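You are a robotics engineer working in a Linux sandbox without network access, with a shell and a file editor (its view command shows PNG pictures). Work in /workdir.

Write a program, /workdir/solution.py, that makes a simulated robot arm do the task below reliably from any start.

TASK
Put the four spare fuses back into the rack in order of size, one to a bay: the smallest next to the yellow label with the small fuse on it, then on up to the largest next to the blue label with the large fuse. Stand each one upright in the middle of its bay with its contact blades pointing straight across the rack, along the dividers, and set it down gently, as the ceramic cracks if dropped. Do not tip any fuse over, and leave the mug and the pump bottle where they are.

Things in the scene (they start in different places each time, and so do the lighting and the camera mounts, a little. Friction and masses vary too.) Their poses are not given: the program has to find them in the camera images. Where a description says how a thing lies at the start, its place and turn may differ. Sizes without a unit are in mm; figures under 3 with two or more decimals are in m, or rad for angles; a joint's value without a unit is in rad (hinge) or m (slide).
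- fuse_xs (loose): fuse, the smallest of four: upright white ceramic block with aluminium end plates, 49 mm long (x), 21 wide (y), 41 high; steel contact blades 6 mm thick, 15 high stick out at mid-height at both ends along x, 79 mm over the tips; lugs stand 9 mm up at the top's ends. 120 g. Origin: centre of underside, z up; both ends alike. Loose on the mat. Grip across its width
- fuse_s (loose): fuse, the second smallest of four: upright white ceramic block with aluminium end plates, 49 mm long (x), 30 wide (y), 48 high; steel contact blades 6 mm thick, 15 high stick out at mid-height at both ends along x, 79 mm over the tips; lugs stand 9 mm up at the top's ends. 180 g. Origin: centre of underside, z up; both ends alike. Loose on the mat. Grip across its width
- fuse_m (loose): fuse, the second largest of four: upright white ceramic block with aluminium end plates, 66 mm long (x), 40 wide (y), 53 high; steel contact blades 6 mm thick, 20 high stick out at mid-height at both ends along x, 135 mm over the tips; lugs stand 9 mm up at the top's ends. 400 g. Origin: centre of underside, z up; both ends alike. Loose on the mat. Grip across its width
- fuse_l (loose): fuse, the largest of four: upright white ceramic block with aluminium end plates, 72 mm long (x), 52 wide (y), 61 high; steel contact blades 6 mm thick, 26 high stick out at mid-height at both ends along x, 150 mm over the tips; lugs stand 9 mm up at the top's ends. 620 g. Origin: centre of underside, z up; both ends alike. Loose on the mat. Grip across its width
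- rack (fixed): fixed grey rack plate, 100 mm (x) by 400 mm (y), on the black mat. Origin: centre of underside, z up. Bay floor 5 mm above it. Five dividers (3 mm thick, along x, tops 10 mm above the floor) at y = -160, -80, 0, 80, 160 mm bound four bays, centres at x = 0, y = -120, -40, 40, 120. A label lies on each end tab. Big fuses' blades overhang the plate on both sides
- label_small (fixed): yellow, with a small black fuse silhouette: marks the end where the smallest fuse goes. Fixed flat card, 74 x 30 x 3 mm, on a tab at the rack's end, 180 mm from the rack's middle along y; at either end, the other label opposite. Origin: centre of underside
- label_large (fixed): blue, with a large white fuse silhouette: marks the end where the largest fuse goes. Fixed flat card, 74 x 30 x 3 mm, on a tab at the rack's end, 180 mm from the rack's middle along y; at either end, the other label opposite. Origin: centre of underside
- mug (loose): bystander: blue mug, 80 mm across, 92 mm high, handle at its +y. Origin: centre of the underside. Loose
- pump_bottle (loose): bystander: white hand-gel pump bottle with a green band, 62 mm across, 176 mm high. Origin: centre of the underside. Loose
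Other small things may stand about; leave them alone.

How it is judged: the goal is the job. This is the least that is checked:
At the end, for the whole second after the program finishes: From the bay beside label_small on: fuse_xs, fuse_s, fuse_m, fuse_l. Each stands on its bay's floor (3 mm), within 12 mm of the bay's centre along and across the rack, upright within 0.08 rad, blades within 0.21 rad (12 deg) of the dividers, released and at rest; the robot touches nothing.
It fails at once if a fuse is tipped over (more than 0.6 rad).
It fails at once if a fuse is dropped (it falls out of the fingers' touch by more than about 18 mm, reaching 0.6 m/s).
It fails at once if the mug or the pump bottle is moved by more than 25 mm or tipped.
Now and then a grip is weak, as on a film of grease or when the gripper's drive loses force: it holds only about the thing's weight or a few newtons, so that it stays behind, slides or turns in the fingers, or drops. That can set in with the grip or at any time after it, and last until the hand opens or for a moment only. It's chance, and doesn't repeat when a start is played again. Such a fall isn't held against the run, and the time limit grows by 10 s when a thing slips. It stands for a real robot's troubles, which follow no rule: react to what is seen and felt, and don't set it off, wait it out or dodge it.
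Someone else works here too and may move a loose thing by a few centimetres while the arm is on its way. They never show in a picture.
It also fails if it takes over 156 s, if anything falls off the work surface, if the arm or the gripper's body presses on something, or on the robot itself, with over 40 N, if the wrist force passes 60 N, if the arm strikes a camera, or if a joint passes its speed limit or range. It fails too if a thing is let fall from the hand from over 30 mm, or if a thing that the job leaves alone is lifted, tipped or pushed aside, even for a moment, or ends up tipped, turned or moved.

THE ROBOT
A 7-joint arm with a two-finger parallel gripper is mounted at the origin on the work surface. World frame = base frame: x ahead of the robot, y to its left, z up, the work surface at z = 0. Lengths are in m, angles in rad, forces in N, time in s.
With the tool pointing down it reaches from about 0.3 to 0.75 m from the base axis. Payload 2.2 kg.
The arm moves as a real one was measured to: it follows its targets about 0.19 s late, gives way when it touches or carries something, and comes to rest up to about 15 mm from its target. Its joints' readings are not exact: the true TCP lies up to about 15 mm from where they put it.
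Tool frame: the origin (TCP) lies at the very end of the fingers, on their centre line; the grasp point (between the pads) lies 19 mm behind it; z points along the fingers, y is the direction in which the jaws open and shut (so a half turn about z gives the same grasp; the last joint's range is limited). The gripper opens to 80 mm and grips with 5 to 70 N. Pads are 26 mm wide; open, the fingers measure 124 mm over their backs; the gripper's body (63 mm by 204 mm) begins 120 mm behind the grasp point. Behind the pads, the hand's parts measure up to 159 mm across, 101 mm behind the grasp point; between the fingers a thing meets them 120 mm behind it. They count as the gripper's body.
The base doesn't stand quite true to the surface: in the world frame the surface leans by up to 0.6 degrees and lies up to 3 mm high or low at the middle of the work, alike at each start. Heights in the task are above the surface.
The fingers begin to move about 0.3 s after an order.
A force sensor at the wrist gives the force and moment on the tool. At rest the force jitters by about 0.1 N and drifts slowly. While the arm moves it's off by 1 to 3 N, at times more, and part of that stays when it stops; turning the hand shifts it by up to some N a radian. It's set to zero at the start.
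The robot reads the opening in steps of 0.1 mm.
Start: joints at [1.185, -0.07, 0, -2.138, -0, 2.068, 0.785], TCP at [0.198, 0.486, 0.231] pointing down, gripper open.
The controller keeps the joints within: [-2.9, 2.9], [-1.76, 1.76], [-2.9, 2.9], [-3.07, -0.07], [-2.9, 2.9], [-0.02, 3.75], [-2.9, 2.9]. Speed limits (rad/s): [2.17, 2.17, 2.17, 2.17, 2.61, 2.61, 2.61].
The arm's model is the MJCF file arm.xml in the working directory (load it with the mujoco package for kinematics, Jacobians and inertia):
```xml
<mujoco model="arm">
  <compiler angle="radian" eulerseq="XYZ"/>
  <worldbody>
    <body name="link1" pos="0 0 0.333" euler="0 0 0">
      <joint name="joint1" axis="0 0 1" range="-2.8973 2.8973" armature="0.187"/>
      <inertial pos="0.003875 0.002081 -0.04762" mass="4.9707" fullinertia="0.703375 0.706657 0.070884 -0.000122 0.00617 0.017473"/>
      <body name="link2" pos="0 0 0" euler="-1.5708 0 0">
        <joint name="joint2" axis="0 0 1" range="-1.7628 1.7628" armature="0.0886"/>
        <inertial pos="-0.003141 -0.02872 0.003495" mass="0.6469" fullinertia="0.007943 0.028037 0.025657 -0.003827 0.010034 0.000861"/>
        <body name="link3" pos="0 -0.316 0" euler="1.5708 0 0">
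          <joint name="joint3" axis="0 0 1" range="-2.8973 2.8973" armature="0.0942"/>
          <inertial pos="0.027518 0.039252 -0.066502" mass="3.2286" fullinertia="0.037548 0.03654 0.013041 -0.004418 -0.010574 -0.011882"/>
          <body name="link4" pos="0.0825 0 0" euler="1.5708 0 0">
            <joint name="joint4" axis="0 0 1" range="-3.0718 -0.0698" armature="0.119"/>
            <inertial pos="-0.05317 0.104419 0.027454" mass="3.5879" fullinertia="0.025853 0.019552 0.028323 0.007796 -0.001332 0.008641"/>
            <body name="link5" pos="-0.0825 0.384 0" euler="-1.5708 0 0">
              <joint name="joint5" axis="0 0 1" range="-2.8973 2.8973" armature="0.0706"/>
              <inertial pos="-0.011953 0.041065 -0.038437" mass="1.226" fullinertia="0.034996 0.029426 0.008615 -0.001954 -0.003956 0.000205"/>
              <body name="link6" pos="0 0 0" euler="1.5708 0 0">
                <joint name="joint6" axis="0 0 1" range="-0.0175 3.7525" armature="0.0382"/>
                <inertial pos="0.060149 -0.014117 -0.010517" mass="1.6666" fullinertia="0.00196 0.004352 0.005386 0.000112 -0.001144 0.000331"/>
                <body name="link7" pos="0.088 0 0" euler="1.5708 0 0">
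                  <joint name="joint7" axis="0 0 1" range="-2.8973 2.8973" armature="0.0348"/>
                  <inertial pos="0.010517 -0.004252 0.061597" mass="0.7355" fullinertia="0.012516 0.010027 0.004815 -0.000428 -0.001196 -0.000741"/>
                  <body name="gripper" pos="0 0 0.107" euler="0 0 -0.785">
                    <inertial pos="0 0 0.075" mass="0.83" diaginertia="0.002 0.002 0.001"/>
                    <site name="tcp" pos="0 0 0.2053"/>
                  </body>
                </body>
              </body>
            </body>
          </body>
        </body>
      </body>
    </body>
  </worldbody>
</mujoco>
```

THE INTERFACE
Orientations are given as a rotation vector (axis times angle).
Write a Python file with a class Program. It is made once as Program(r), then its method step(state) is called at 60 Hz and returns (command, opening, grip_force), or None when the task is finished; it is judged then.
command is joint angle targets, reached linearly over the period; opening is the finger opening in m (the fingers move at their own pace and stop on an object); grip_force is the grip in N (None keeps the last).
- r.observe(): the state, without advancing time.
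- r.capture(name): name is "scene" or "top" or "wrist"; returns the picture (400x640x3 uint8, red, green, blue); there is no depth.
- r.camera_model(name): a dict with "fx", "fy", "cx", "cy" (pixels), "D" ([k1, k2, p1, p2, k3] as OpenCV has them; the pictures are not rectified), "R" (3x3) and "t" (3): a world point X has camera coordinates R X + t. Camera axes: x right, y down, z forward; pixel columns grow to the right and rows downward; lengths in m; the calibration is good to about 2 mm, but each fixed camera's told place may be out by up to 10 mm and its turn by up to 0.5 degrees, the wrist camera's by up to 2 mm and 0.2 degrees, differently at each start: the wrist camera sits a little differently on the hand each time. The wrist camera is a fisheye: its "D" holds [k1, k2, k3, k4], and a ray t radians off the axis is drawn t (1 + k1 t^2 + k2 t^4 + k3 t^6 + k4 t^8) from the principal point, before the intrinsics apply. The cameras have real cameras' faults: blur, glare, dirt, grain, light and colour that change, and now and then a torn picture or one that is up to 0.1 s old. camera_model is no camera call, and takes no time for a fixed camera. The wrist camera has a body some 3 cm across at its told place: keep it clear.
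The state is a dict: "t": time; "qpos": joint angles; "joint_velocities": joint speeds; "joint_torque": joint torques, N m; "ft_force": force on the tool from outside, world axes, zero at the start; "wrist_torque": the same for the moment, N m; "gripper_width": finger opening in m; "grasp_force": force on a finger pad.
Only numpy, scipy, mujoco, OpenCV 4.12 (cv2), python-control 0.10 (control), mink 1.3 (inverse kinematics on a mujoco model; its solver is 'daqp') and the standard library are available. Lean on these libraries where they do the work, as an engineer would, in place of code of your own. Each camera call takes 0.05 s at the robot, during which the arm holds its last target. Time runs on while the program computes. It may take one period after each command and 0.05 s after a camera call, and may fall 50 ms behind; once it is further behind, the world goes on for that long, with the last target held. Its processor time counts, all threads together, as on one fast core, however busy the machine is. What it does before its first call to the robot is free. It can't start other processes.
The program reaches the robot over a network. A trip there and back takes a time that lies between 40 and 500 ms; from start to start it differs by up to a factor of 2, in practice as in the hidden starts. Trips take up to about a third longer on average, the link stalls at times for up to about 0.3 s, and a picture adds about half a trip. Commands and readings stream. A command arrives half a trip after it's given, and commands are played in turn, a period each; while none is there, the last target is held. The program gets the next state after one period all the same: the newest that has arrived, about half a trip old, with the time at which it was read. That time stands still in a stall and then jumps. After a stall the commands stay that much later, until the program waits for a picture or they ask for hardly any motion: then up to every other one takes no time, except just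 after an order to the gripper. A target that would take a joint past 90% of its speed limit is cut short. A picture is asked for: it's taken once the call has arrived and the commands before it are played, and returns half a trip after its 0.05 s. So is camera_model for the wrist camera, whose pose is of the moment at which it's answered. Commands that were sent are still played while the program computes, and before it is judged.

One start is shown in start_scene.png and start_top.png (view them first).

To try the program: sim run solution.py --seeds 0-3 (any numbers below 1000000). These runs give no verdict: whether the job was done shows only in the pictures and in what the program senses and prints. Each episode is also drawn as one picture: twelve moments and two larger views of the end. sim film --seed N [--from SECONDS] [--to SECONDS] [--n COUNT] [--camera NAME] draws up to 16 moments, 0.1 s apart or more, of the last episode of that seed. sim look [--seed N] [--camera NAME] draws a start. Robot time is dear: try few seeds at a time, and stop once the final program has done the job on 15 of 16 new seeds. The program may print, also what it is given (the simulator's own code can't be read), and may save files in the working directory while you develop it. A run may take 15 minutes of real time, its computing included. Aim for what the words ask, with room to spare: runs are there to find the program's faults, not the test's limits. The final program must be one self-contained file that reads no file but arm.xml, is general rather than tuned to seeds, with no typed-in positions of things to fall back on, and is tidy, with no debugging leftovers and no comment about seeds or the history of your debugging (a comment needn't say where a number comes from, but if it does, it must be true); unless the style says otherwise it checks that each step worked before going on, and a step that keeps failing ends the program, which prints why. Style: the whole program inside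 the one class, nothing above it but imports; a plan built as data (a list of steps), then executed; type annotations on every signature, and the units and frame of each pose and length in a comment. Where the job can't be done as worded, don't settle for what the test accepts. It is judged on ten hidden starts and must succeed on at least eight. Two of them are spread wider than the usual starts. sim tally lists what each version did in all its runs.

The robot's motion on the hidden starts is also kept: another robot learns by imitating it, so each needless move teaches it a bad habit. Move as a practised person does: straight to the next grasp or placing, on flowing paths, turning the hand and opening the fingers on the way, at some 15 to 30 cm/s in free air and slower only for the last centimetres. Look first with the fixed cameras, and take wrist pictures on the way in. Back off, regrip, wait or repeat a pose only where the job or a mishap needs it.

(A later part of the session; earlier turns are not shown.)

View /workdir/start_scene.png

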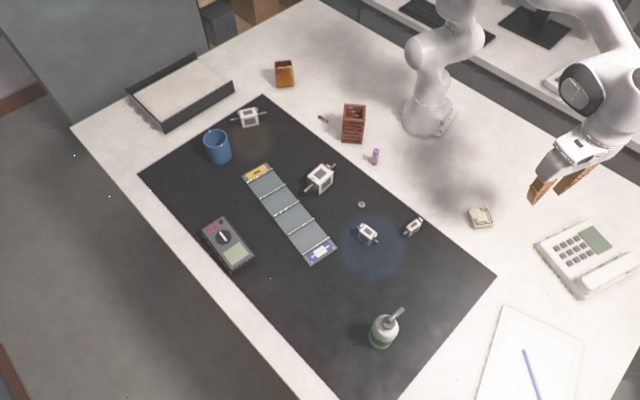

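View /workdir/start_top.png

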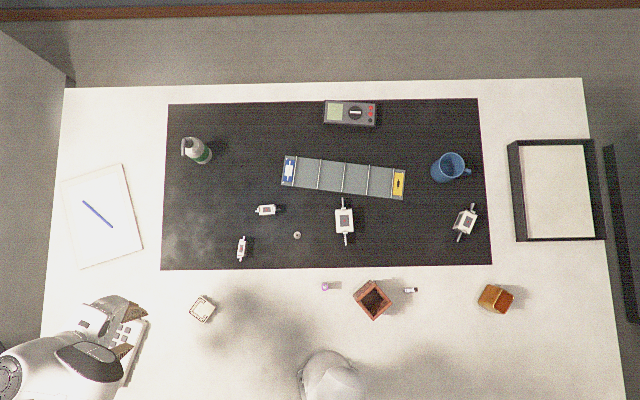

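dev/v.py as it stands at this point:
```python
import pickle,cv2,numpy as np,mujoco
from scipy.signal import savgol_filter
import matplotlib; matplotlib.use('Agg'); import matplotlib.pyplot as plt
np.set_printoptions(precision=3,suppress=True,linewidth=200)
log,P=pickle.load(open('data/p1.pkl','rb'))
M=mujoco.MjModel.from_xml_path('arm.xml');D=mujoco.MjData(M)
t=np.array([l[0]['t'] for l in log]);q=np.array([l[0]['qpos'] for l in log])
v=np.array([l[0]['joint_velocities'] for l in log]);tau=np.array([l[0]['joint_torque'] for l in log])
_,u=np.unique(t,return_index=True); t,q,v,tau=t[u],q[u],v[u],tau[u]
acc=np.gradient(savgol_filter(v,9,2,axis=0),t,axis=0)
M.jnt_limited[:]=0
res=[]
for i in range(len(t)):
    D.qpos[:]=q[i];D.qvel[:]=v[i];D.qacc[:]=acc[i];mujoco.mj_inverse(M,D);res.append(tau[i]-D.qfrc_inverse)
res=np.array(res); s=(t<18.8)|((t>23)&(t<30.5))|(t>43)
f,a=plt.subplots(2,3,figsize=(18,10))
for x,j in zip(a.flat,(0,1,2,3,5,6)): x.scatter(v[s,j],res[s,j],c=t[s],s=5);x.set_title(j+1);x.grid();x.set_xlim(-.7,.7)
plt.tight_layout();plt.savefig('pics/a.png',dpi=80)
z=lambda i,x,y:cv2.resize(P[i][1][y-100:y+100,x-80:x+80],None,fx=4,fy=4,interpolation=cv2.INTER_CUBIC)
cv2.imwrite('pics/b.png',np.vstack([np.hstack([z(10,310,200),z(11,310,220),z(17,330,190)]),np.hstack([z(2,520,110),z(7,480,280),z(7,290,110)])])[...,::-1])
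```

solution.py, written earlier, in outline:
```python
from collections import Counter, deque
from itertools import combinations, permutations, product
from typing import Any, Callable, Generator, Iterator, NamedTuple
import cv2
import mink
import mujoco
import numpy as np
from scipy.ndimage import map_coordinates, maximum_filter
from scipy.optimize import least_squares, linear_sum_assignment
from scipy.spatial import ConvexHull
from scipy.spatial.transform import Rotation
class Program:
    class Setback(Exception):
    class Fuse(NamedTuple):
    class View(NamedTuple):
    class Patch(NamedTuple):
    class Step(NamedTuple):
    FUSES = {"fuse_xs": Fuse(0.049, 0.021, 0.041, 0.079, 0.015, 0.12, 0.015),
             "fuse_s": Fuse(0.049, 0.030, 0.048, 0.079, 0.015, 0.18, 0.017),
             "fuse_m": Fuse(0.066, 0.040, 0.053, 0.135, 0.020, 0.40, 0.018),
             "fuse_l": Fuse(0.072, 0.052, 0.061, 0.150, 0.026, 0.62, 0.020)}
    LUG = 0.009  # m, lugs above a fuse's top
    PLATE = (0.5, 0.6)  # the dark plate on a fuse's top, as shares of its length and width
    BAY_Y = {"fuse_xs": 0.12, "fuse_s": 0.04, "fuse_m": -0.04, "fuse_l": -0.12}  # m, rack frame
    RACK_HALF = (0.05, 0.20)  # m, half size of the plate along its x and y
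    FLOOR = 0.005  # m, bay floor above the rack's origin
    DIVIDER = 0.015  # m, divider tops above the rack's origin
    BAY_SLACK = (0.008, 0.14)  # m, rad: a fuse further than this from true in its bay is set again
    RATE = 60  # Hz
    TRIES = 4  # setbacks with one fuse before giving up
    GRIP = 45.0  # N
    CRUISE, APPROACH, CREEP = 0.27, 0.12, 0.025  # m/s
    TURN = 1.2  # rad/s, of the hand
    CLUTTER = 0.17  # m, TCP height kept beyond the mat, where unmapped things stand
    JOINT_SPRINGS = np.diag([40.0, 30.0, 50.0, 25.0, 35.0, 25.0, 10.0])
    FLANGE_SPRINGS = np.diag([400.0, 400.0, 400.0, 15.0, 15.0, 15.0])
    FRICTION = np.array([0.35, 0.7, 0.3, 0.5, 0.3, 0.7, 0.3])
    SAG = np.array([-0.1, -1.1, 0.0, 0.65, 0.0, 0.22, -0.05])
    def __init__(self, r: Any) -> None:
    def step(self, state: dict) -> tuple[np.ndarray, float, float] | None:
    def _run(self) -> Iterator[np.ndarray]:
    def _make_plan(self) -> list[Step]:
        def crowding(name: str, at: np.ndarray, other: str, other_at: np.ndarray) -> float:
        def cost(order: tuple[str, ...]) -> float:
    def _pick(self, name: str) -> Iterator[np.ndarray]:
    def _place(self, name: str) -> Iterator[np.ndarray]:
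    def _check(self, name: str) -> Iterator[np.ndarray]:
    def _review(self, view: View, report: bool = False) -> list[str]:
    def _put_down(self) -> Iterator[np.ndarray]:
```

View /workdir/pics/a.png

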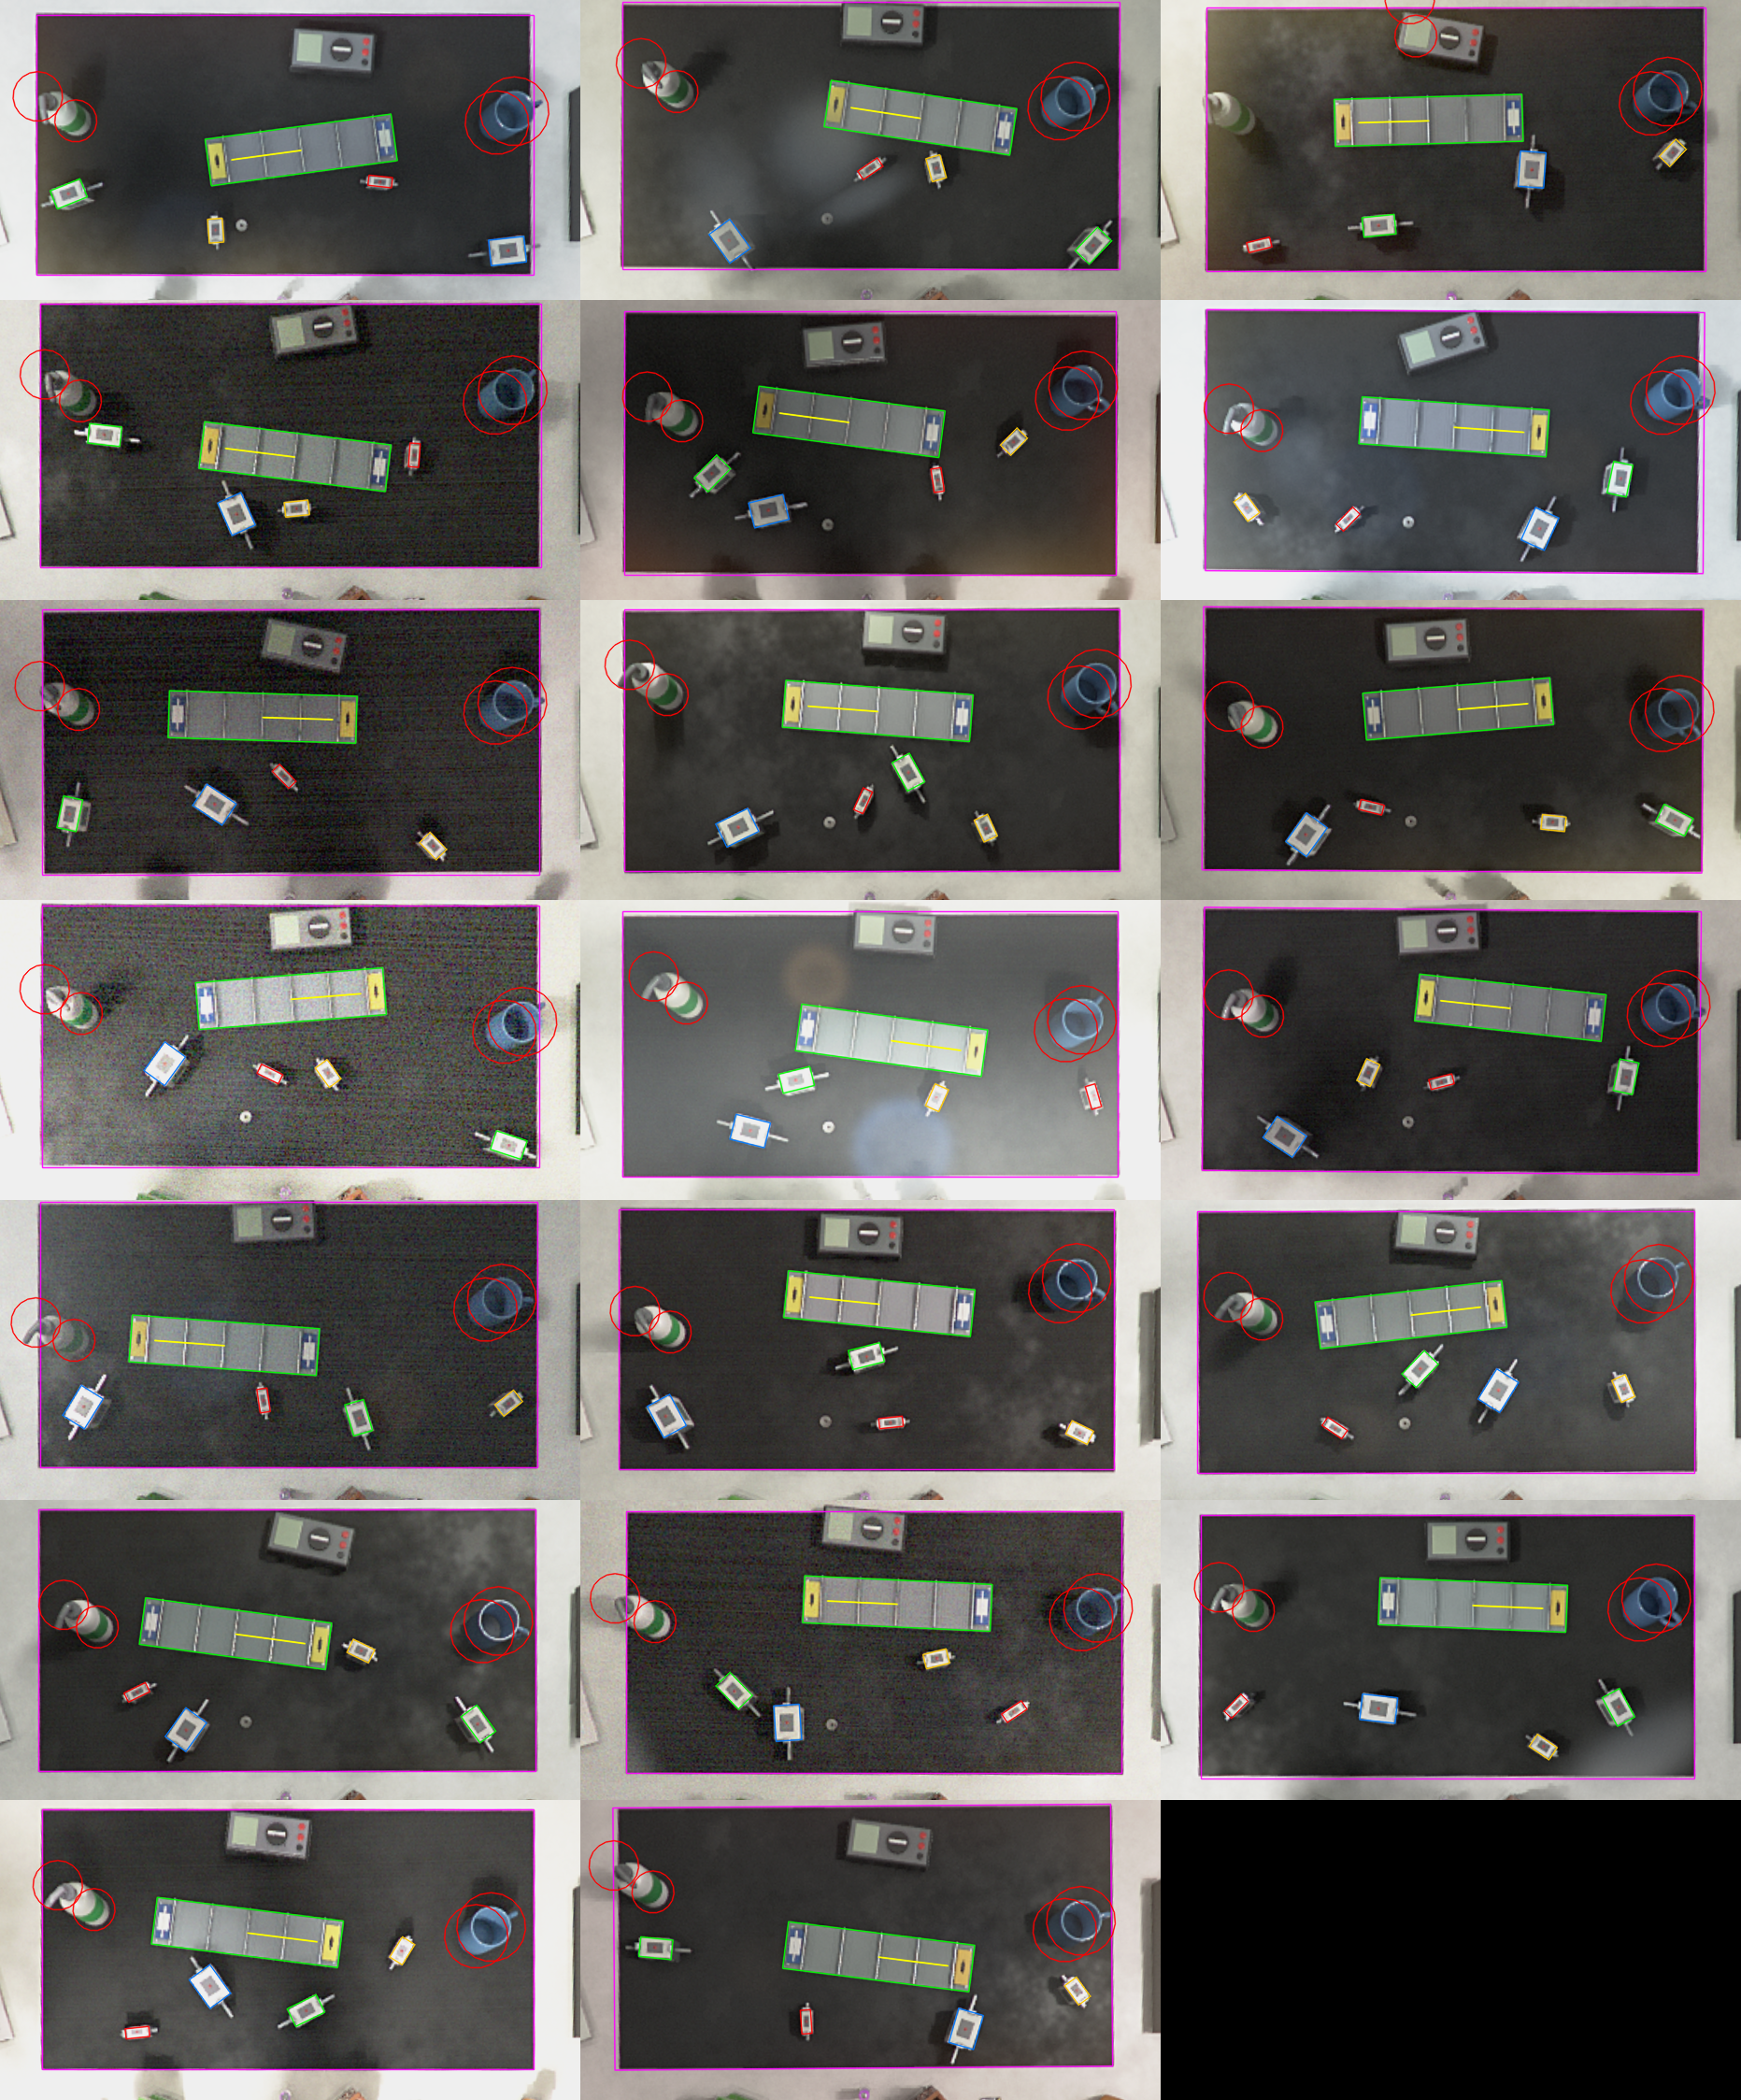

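```bash
cd /workdir; cat > dev/v.py <<'E'
import sys,pickle,glob,cv2,numpy as np,time,mujoco,mink,cProfile,pstats
sys.path[:0]=['.']
from solution import Program as P
cv2.setNumThreads(1)
np.set_printoptions(precision=4,suppress=True,linewidth=200)
s=P.__new__(P); F=sorted(glob.glob('data/p0_*')); ims=[]
for i in (5,7,13,18):
    d=pickle.load(open(F[i],'rb')); V=[P.View(d[n][0],d[n+'_m'],False) for n in ('top','scene')]
    pr=cProfile.Profile(); pr.runcall(s._survey,*V); b=s.bystanders[1]; col=[]
    for v in V:
        p=s._flatten(v,np.r_[b[:2],.09],(.15,.15),.0007); im=p.colour.astype(np.uint8)
        for z,r in ((0,.031),(.025,.031),(.075,.031),(.125,.031),(.176,.005)): cv2.polylines(im,[np.round(s._pixels(p,s._drum(r,z)+[*b[:2],0])).astype(np.int32)],True,(255,0,0))
        col.append(im)
    ims.append(np.vstack(col))
pstats.Stats(pr).sort_stats('tottime').print_stats(6)
cv2.imwrite('pics/a.png',np.hstack(ims)[...,::-1])
d=pickle.load(open(F[1],'rb')); s._survey(*[P.View(d[n][0],d[n+'_m'],False) for n in ('top','scene')])
s.note=print
log,Q=pickle.load(open('data/p1.pkl','rb')); ims=[]
for k,n in ((9,'fuse_m'),(10,'fuse_m'),(11,'fuse_m'),(0,'fuse_xs'),(5,'fuse_s'),(6,'fuse_s'),(0,'fuse_l'),(6,'fuse_xs')):
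    v=P.View(Q[k][1],Q[k][2],True); t=time.process_time(); po=s._locate(v,n,s.fuses[n],.07); print(k,time.process_time()-t)
    if po is None: po=s.fuses[n]
    f=P.FUSES[n]; p=s._flatten(v,po[:3]+[0,0,f.height],(.06,.06),.00025); im=p.colour.astype(np.uint8)
    for u in s._pixels(p,s._apply(s._matrix(po),s._fuse_edges(f)[:,:3])): cv2.circle(im,tuple(np.round(u).astype(int)),1,(0,0,255),-1)
    ims.append(im)
cv2.imwrite('pics/b.png',np.vstack([np.hstack(ims[:4]),np.hstack(ims[4:])])[...,::-1])
s.doubt=.03
for k in (5,6,7,8,14,15,16,17,18):
    s._wrist_view=lambda:P.View(Q[k][1],Q[k][2],True); t=time.process_time(); s._find_rack_from_above(); print(k,s.rack,time.process_time()-t)
E
OMP_NUM_THREADS=1 python dev/v.py
```

View /workdir/pics/a.png

View /workdir/pics/b.png

```text
         61425 function calls (61414 primitive calls) in 1.268 seconds

   Ordered by: internal time
   List reduced from 278 to 6 due to restriction <6>

   ncalls  tottime  percall  cumtime  percall filename:lineno(function)
      256    0.676    0.003    0.676    0.003 {matchTemplate}
       59    0.109    0.002    1.117    0.019 /workdir/solution.py:609(_match)
     1670    0.061    0.000    0.061    0.000 /workdir/solution.py:584(_pixels)
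      357    0.042    0.000    0.056    0.000 /workdir/solution.py:530(_matrix)
      834    0.040    0.000    0.040    0.000 {method 'reduce' of 'numpy.ufunc' objects}
     1666    0.033    0.000    0.033    0.000 /workdir/solution.py:543(_apply)


locate fuse_m 0.73 0.99 [-0.0057 -0.009   0.012   0.0698 -0.0303  0.08  ]
9 0.0885916550000001
locate fuse_m 0.73 0.99 [-0.0052 -0.0064  0.0105  0.0562 -0.0381  0.0881]
10 0.0701412329999993
locate fuse_m 0.71 0.99 [-0.0044 -0.0047  0.0117  0.054  -0.0278  0.0894]
11 0.06799032900000057
locate fuse_xs 0.76 0.99 [ 0.0076 -0.0051  0.008  -0.0104  0.033   0.057 ]
0 0.06606372999999977
locate fuse_s 0.71 0.73 [-0.0019 -0.0129  0.003   0.0319  0.0238 -0.0468]
5 0.05673324999999885
locate fuse_s 0.71 0.75 [-0.0032 -0.014   0.0036  0.0175  0.0183 -0.0594]
6 0.058253560000000704
locate fuse_l 0.3 0.43 [-0.0003  0.003   0.004   0.0594 -0.0294 -0.0095]
locate fuse_l 0.43 0.23 [ 0.0493 -0.0477 -0.0025  0.0003 -0.0104 -1.5737]
0 0.22608706900000008
locate fuse_xs 0.44 0.77 [-0.0185 -0.033  -0.0128 -0.0415  0.0044 -0.1679]
6 0.06755315999999922
rack 0.0 [ 0.006  0.     0.     0.    -0.     0.   ]
rack 0.0 [ 0.006  0.     0.     0.    -0.     0.   ]
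rack 0.0 [ 0.006  0.     0.     0.    -0.     0.   ]
Traceback (most recent call last):
  File "/workdir/dev/v.py", line 29, in <module>
    s._wrist_view=lambda:P.View(Q[k][1],Q[k][2],True); t=time.process_time(); s._find_rack_from_above(); print(k,s.rack,time.process_time()-t)
                                                                              ~~~~~~~~~~~~~~~~~~~~~~~^^
  File "/workdir/solution.py", line 857, in _find_rack_from_above
    raise self.Setback("the rack is not clear in the wrist picture")
solution.Program.Setback: the rack is not clear in the wrist picture
```

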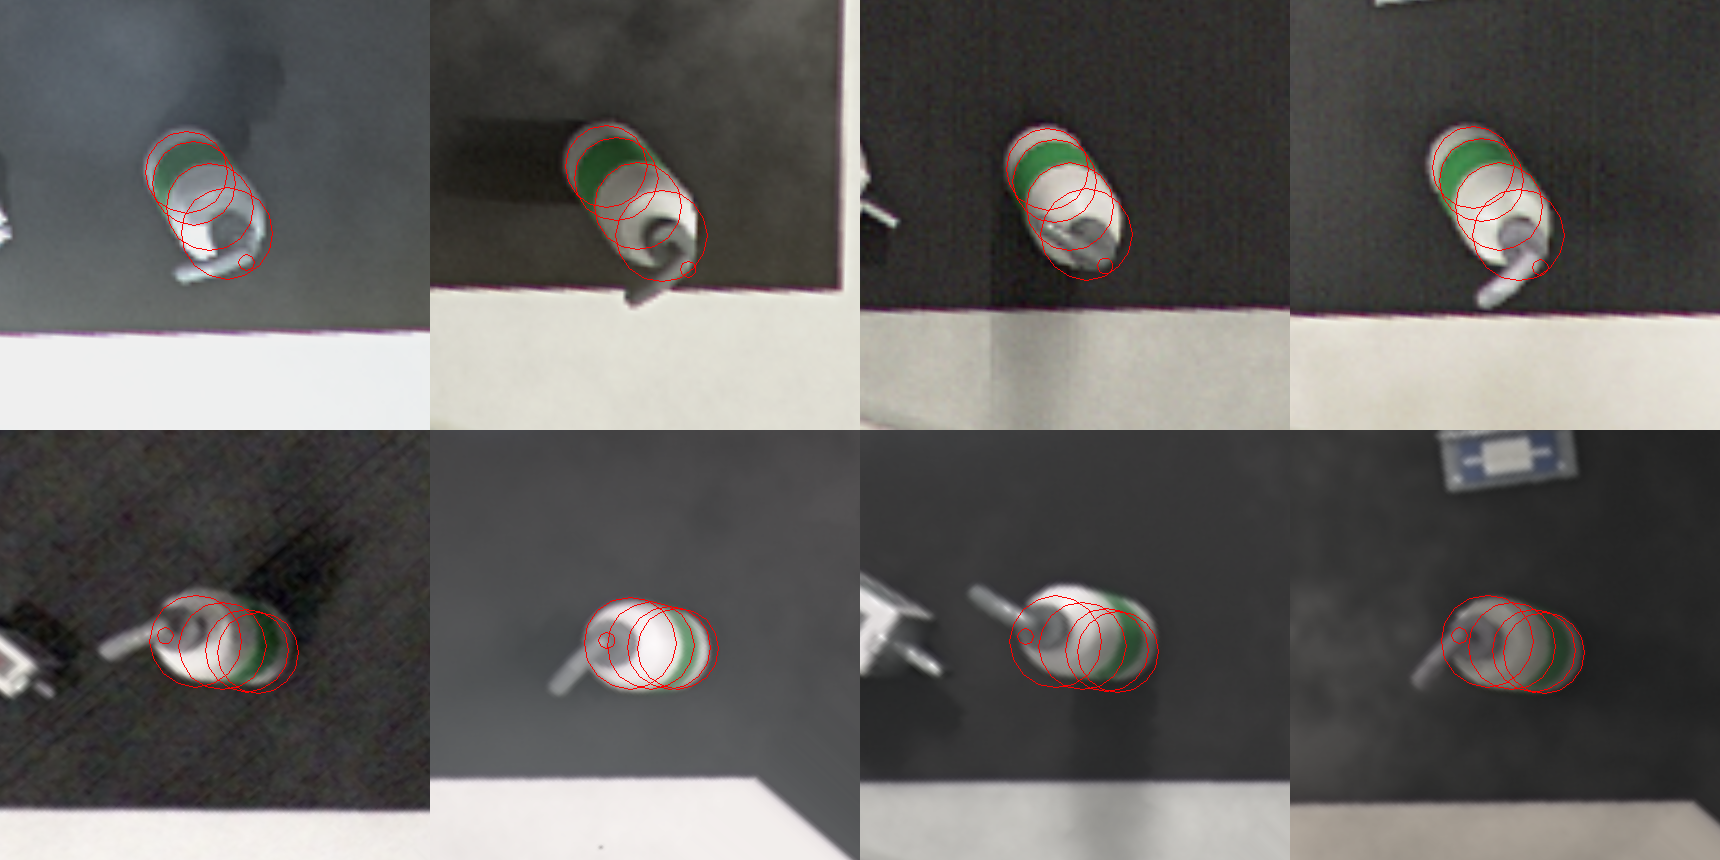

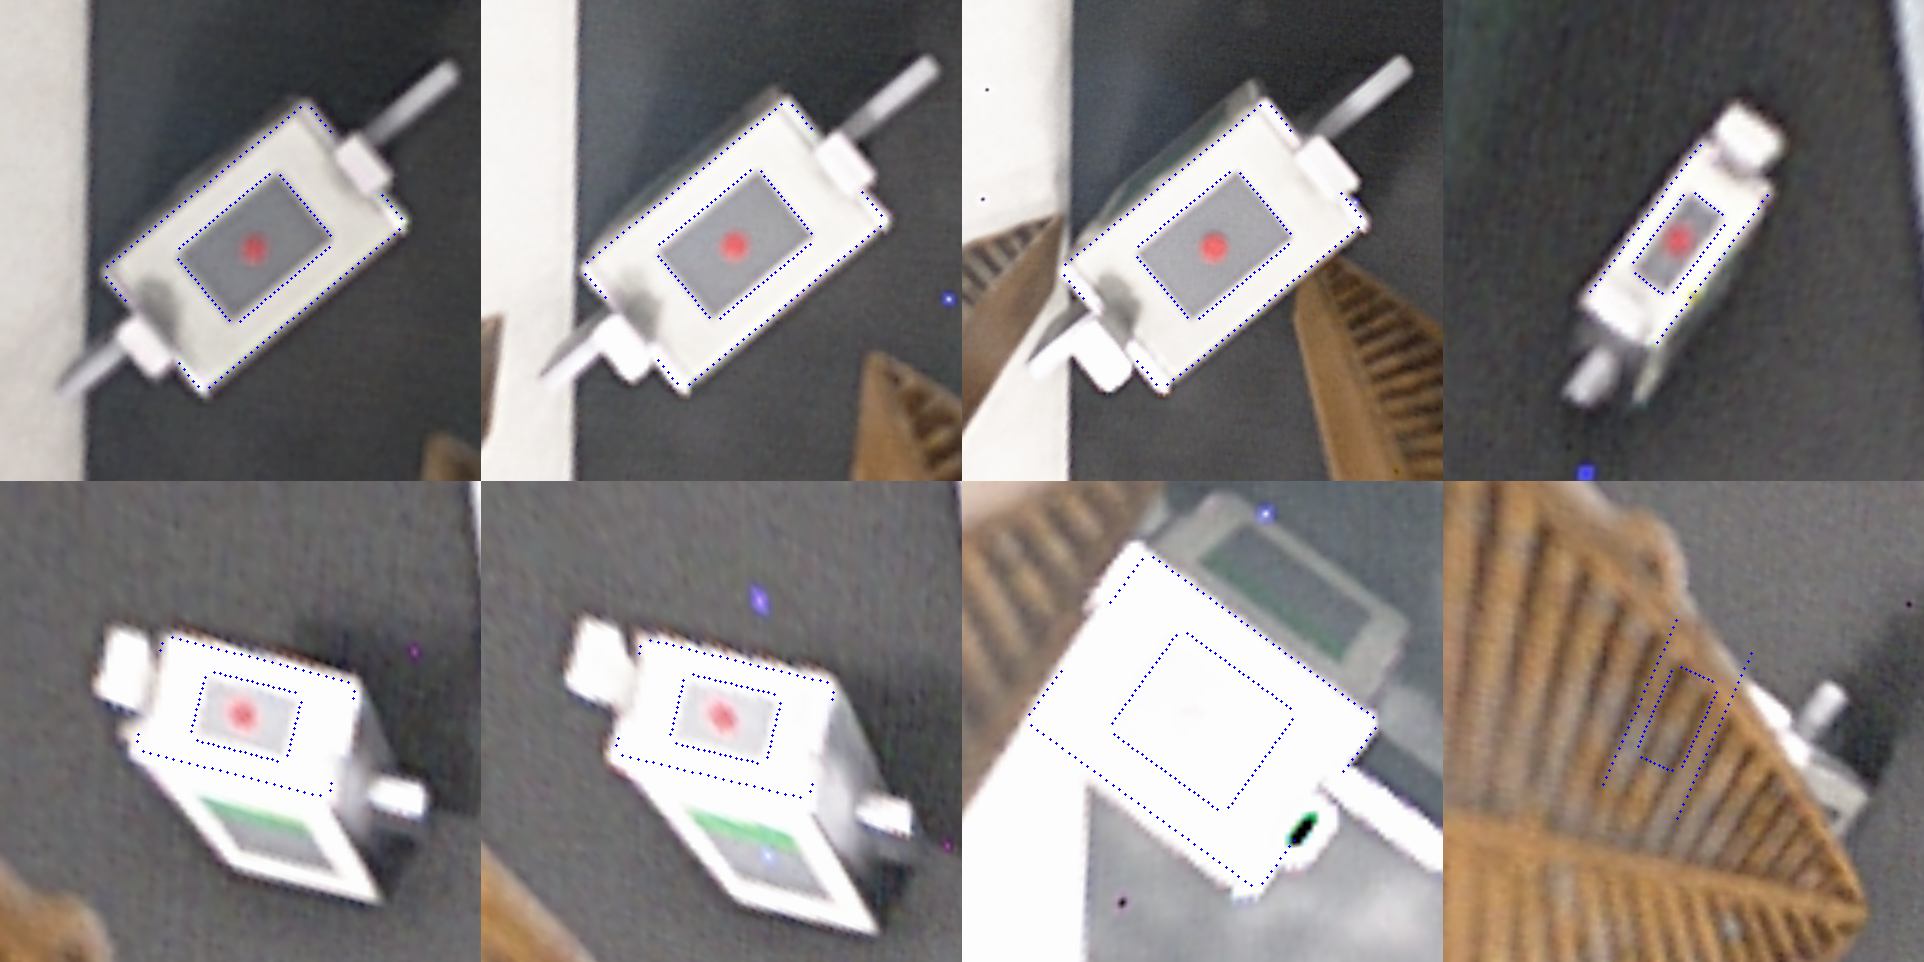

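```bash
cd /workdir; cat > dev/v.py <<'E'
import sys,pickle,glob,cv2,numpy as np,time
sys.path[:0]=['.']
from solution import Program as P
np.set_printoptions(precision=4,suppress=True,linewidth=200)
s=P.__new__(P); F=sorted(glob.glob('data/p0_*')); ims=[]
d=pickle.load(open(F[1],'rb')); s._survey(*[P.View(d[n][0],d[n+'_m'],False) for n in ('top','scene')])
log,Q=pickle.load(open('data/p1.pkl','rb'))
v=P.View(Q[5][1],Q[5][2],True); p=s._flatten(v,s.rack[:3]+(0,0,.005),(.26,.26),.0015); im=p.colour.astype(np.uint8)
E=s._rim(.05,.2,.005,.005,True)
for u in s._pixels(p,s._apply(s._matrix(s.rack),E[:,:3])): cv2.circle(im,tuple(np.round(u).astype(int)),1,(0,0,255),-1)
cv2.imwrite('pics/a.png',im[...,::-1])
for sr in ((.012,),(.012,.006)): print(s._fit(p,E,s.rack,np.array([.01]*5+[.03]),sr))
from scipy.ndimage import map_coordinates as mc
for k,n in ((9,'fuse_m'),(10,'fuse_m'),(11,'fuse_m'),(0,'fuse_xs'),(5,'fuse_s')):
    v=P.View(Q[k][1],Q[k][2],True); f=P.FUSES[n]; po=s._locate(v,n,s.fuses[n],.07)
    p=s._flatten(v,po[:3]+[0,0,f.height],(.06,.06),.001); _,po=s._fit(p,s._fuse_edges(f),np.r_[po[:3],0,0,po[5]],np.array([.01,.01,.01,1e-4,1e-4,.1]),(.002,.002))
    out=[]
    for ax,c,o in ((0,f.length/4,f.width*.2),(0,f.length/2,f.width*.38),(1,f.width*.3,.009),(1,f.width/2,.009)):
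        for sg in (-1,1):
            t=np.linspace(-.002,.002,81)+c; g=0
            for oo in (o,-o,.9*o,-.9*o):
                X=np.zeros((81,3));X[:,ax]=sg*t;X[:,1-ax]=oo;X[:,2]=f.height; u=s._pixels(p,s._apply(s._matrix(po),X)); g=g+mc(p.grey,(u[:,1],u[:,0]),order=3)
            out.append((t[np.abs(np.gradient(g)).argmax()]-c)*1000)
    print(n,po,np.round(out,2))
E
OMP_NUM_THREADS=1 python dev/v.py
```

View /workdir/pics/a.png

```text
(0.77, array([ 0.6537, -0.1094, -0.0055,  0.0147, -0.0069, -0.1302]))
(0.91, array([ 0.6544, -0.1096, -0.0096,  0.0033, -0.0104, -0.1291]))
fuse_m [ 0.3728 -0.4636  0.0132  0.     -0.      2.4476] [-0.1   0.05  0.8   0.85 -1.45 -1.25 -0.05  0.15]
fuse_m [ 0.3731 -0.4614  0.0106  0.     -0.      2.4583] [-0.45 -0.45  1.    1.3  -1.4  -1.25  0.15  0.2 ]
fuse_m [ 0.3733 -0.4595  0.0116  0.     -0.      2.4544] [-0.3  -0.55  0.95  1.3  -0.95 -1.6   0.6   0.3 ]
fuse_xs [ 0.5403 -0.0036  0.0092 -0.      0.      2.2137] [-0.6   0.35 -0.25  1.6  -1.6  -0.55  1.4   0.8 ]
fuse_s [ 0.5356 -0.1447  0.0084  0.     -0.      0.234 ] [-1.15 -1.5  -0.35  1.7  -1.7  -2.    1.75  1.6 ]
```

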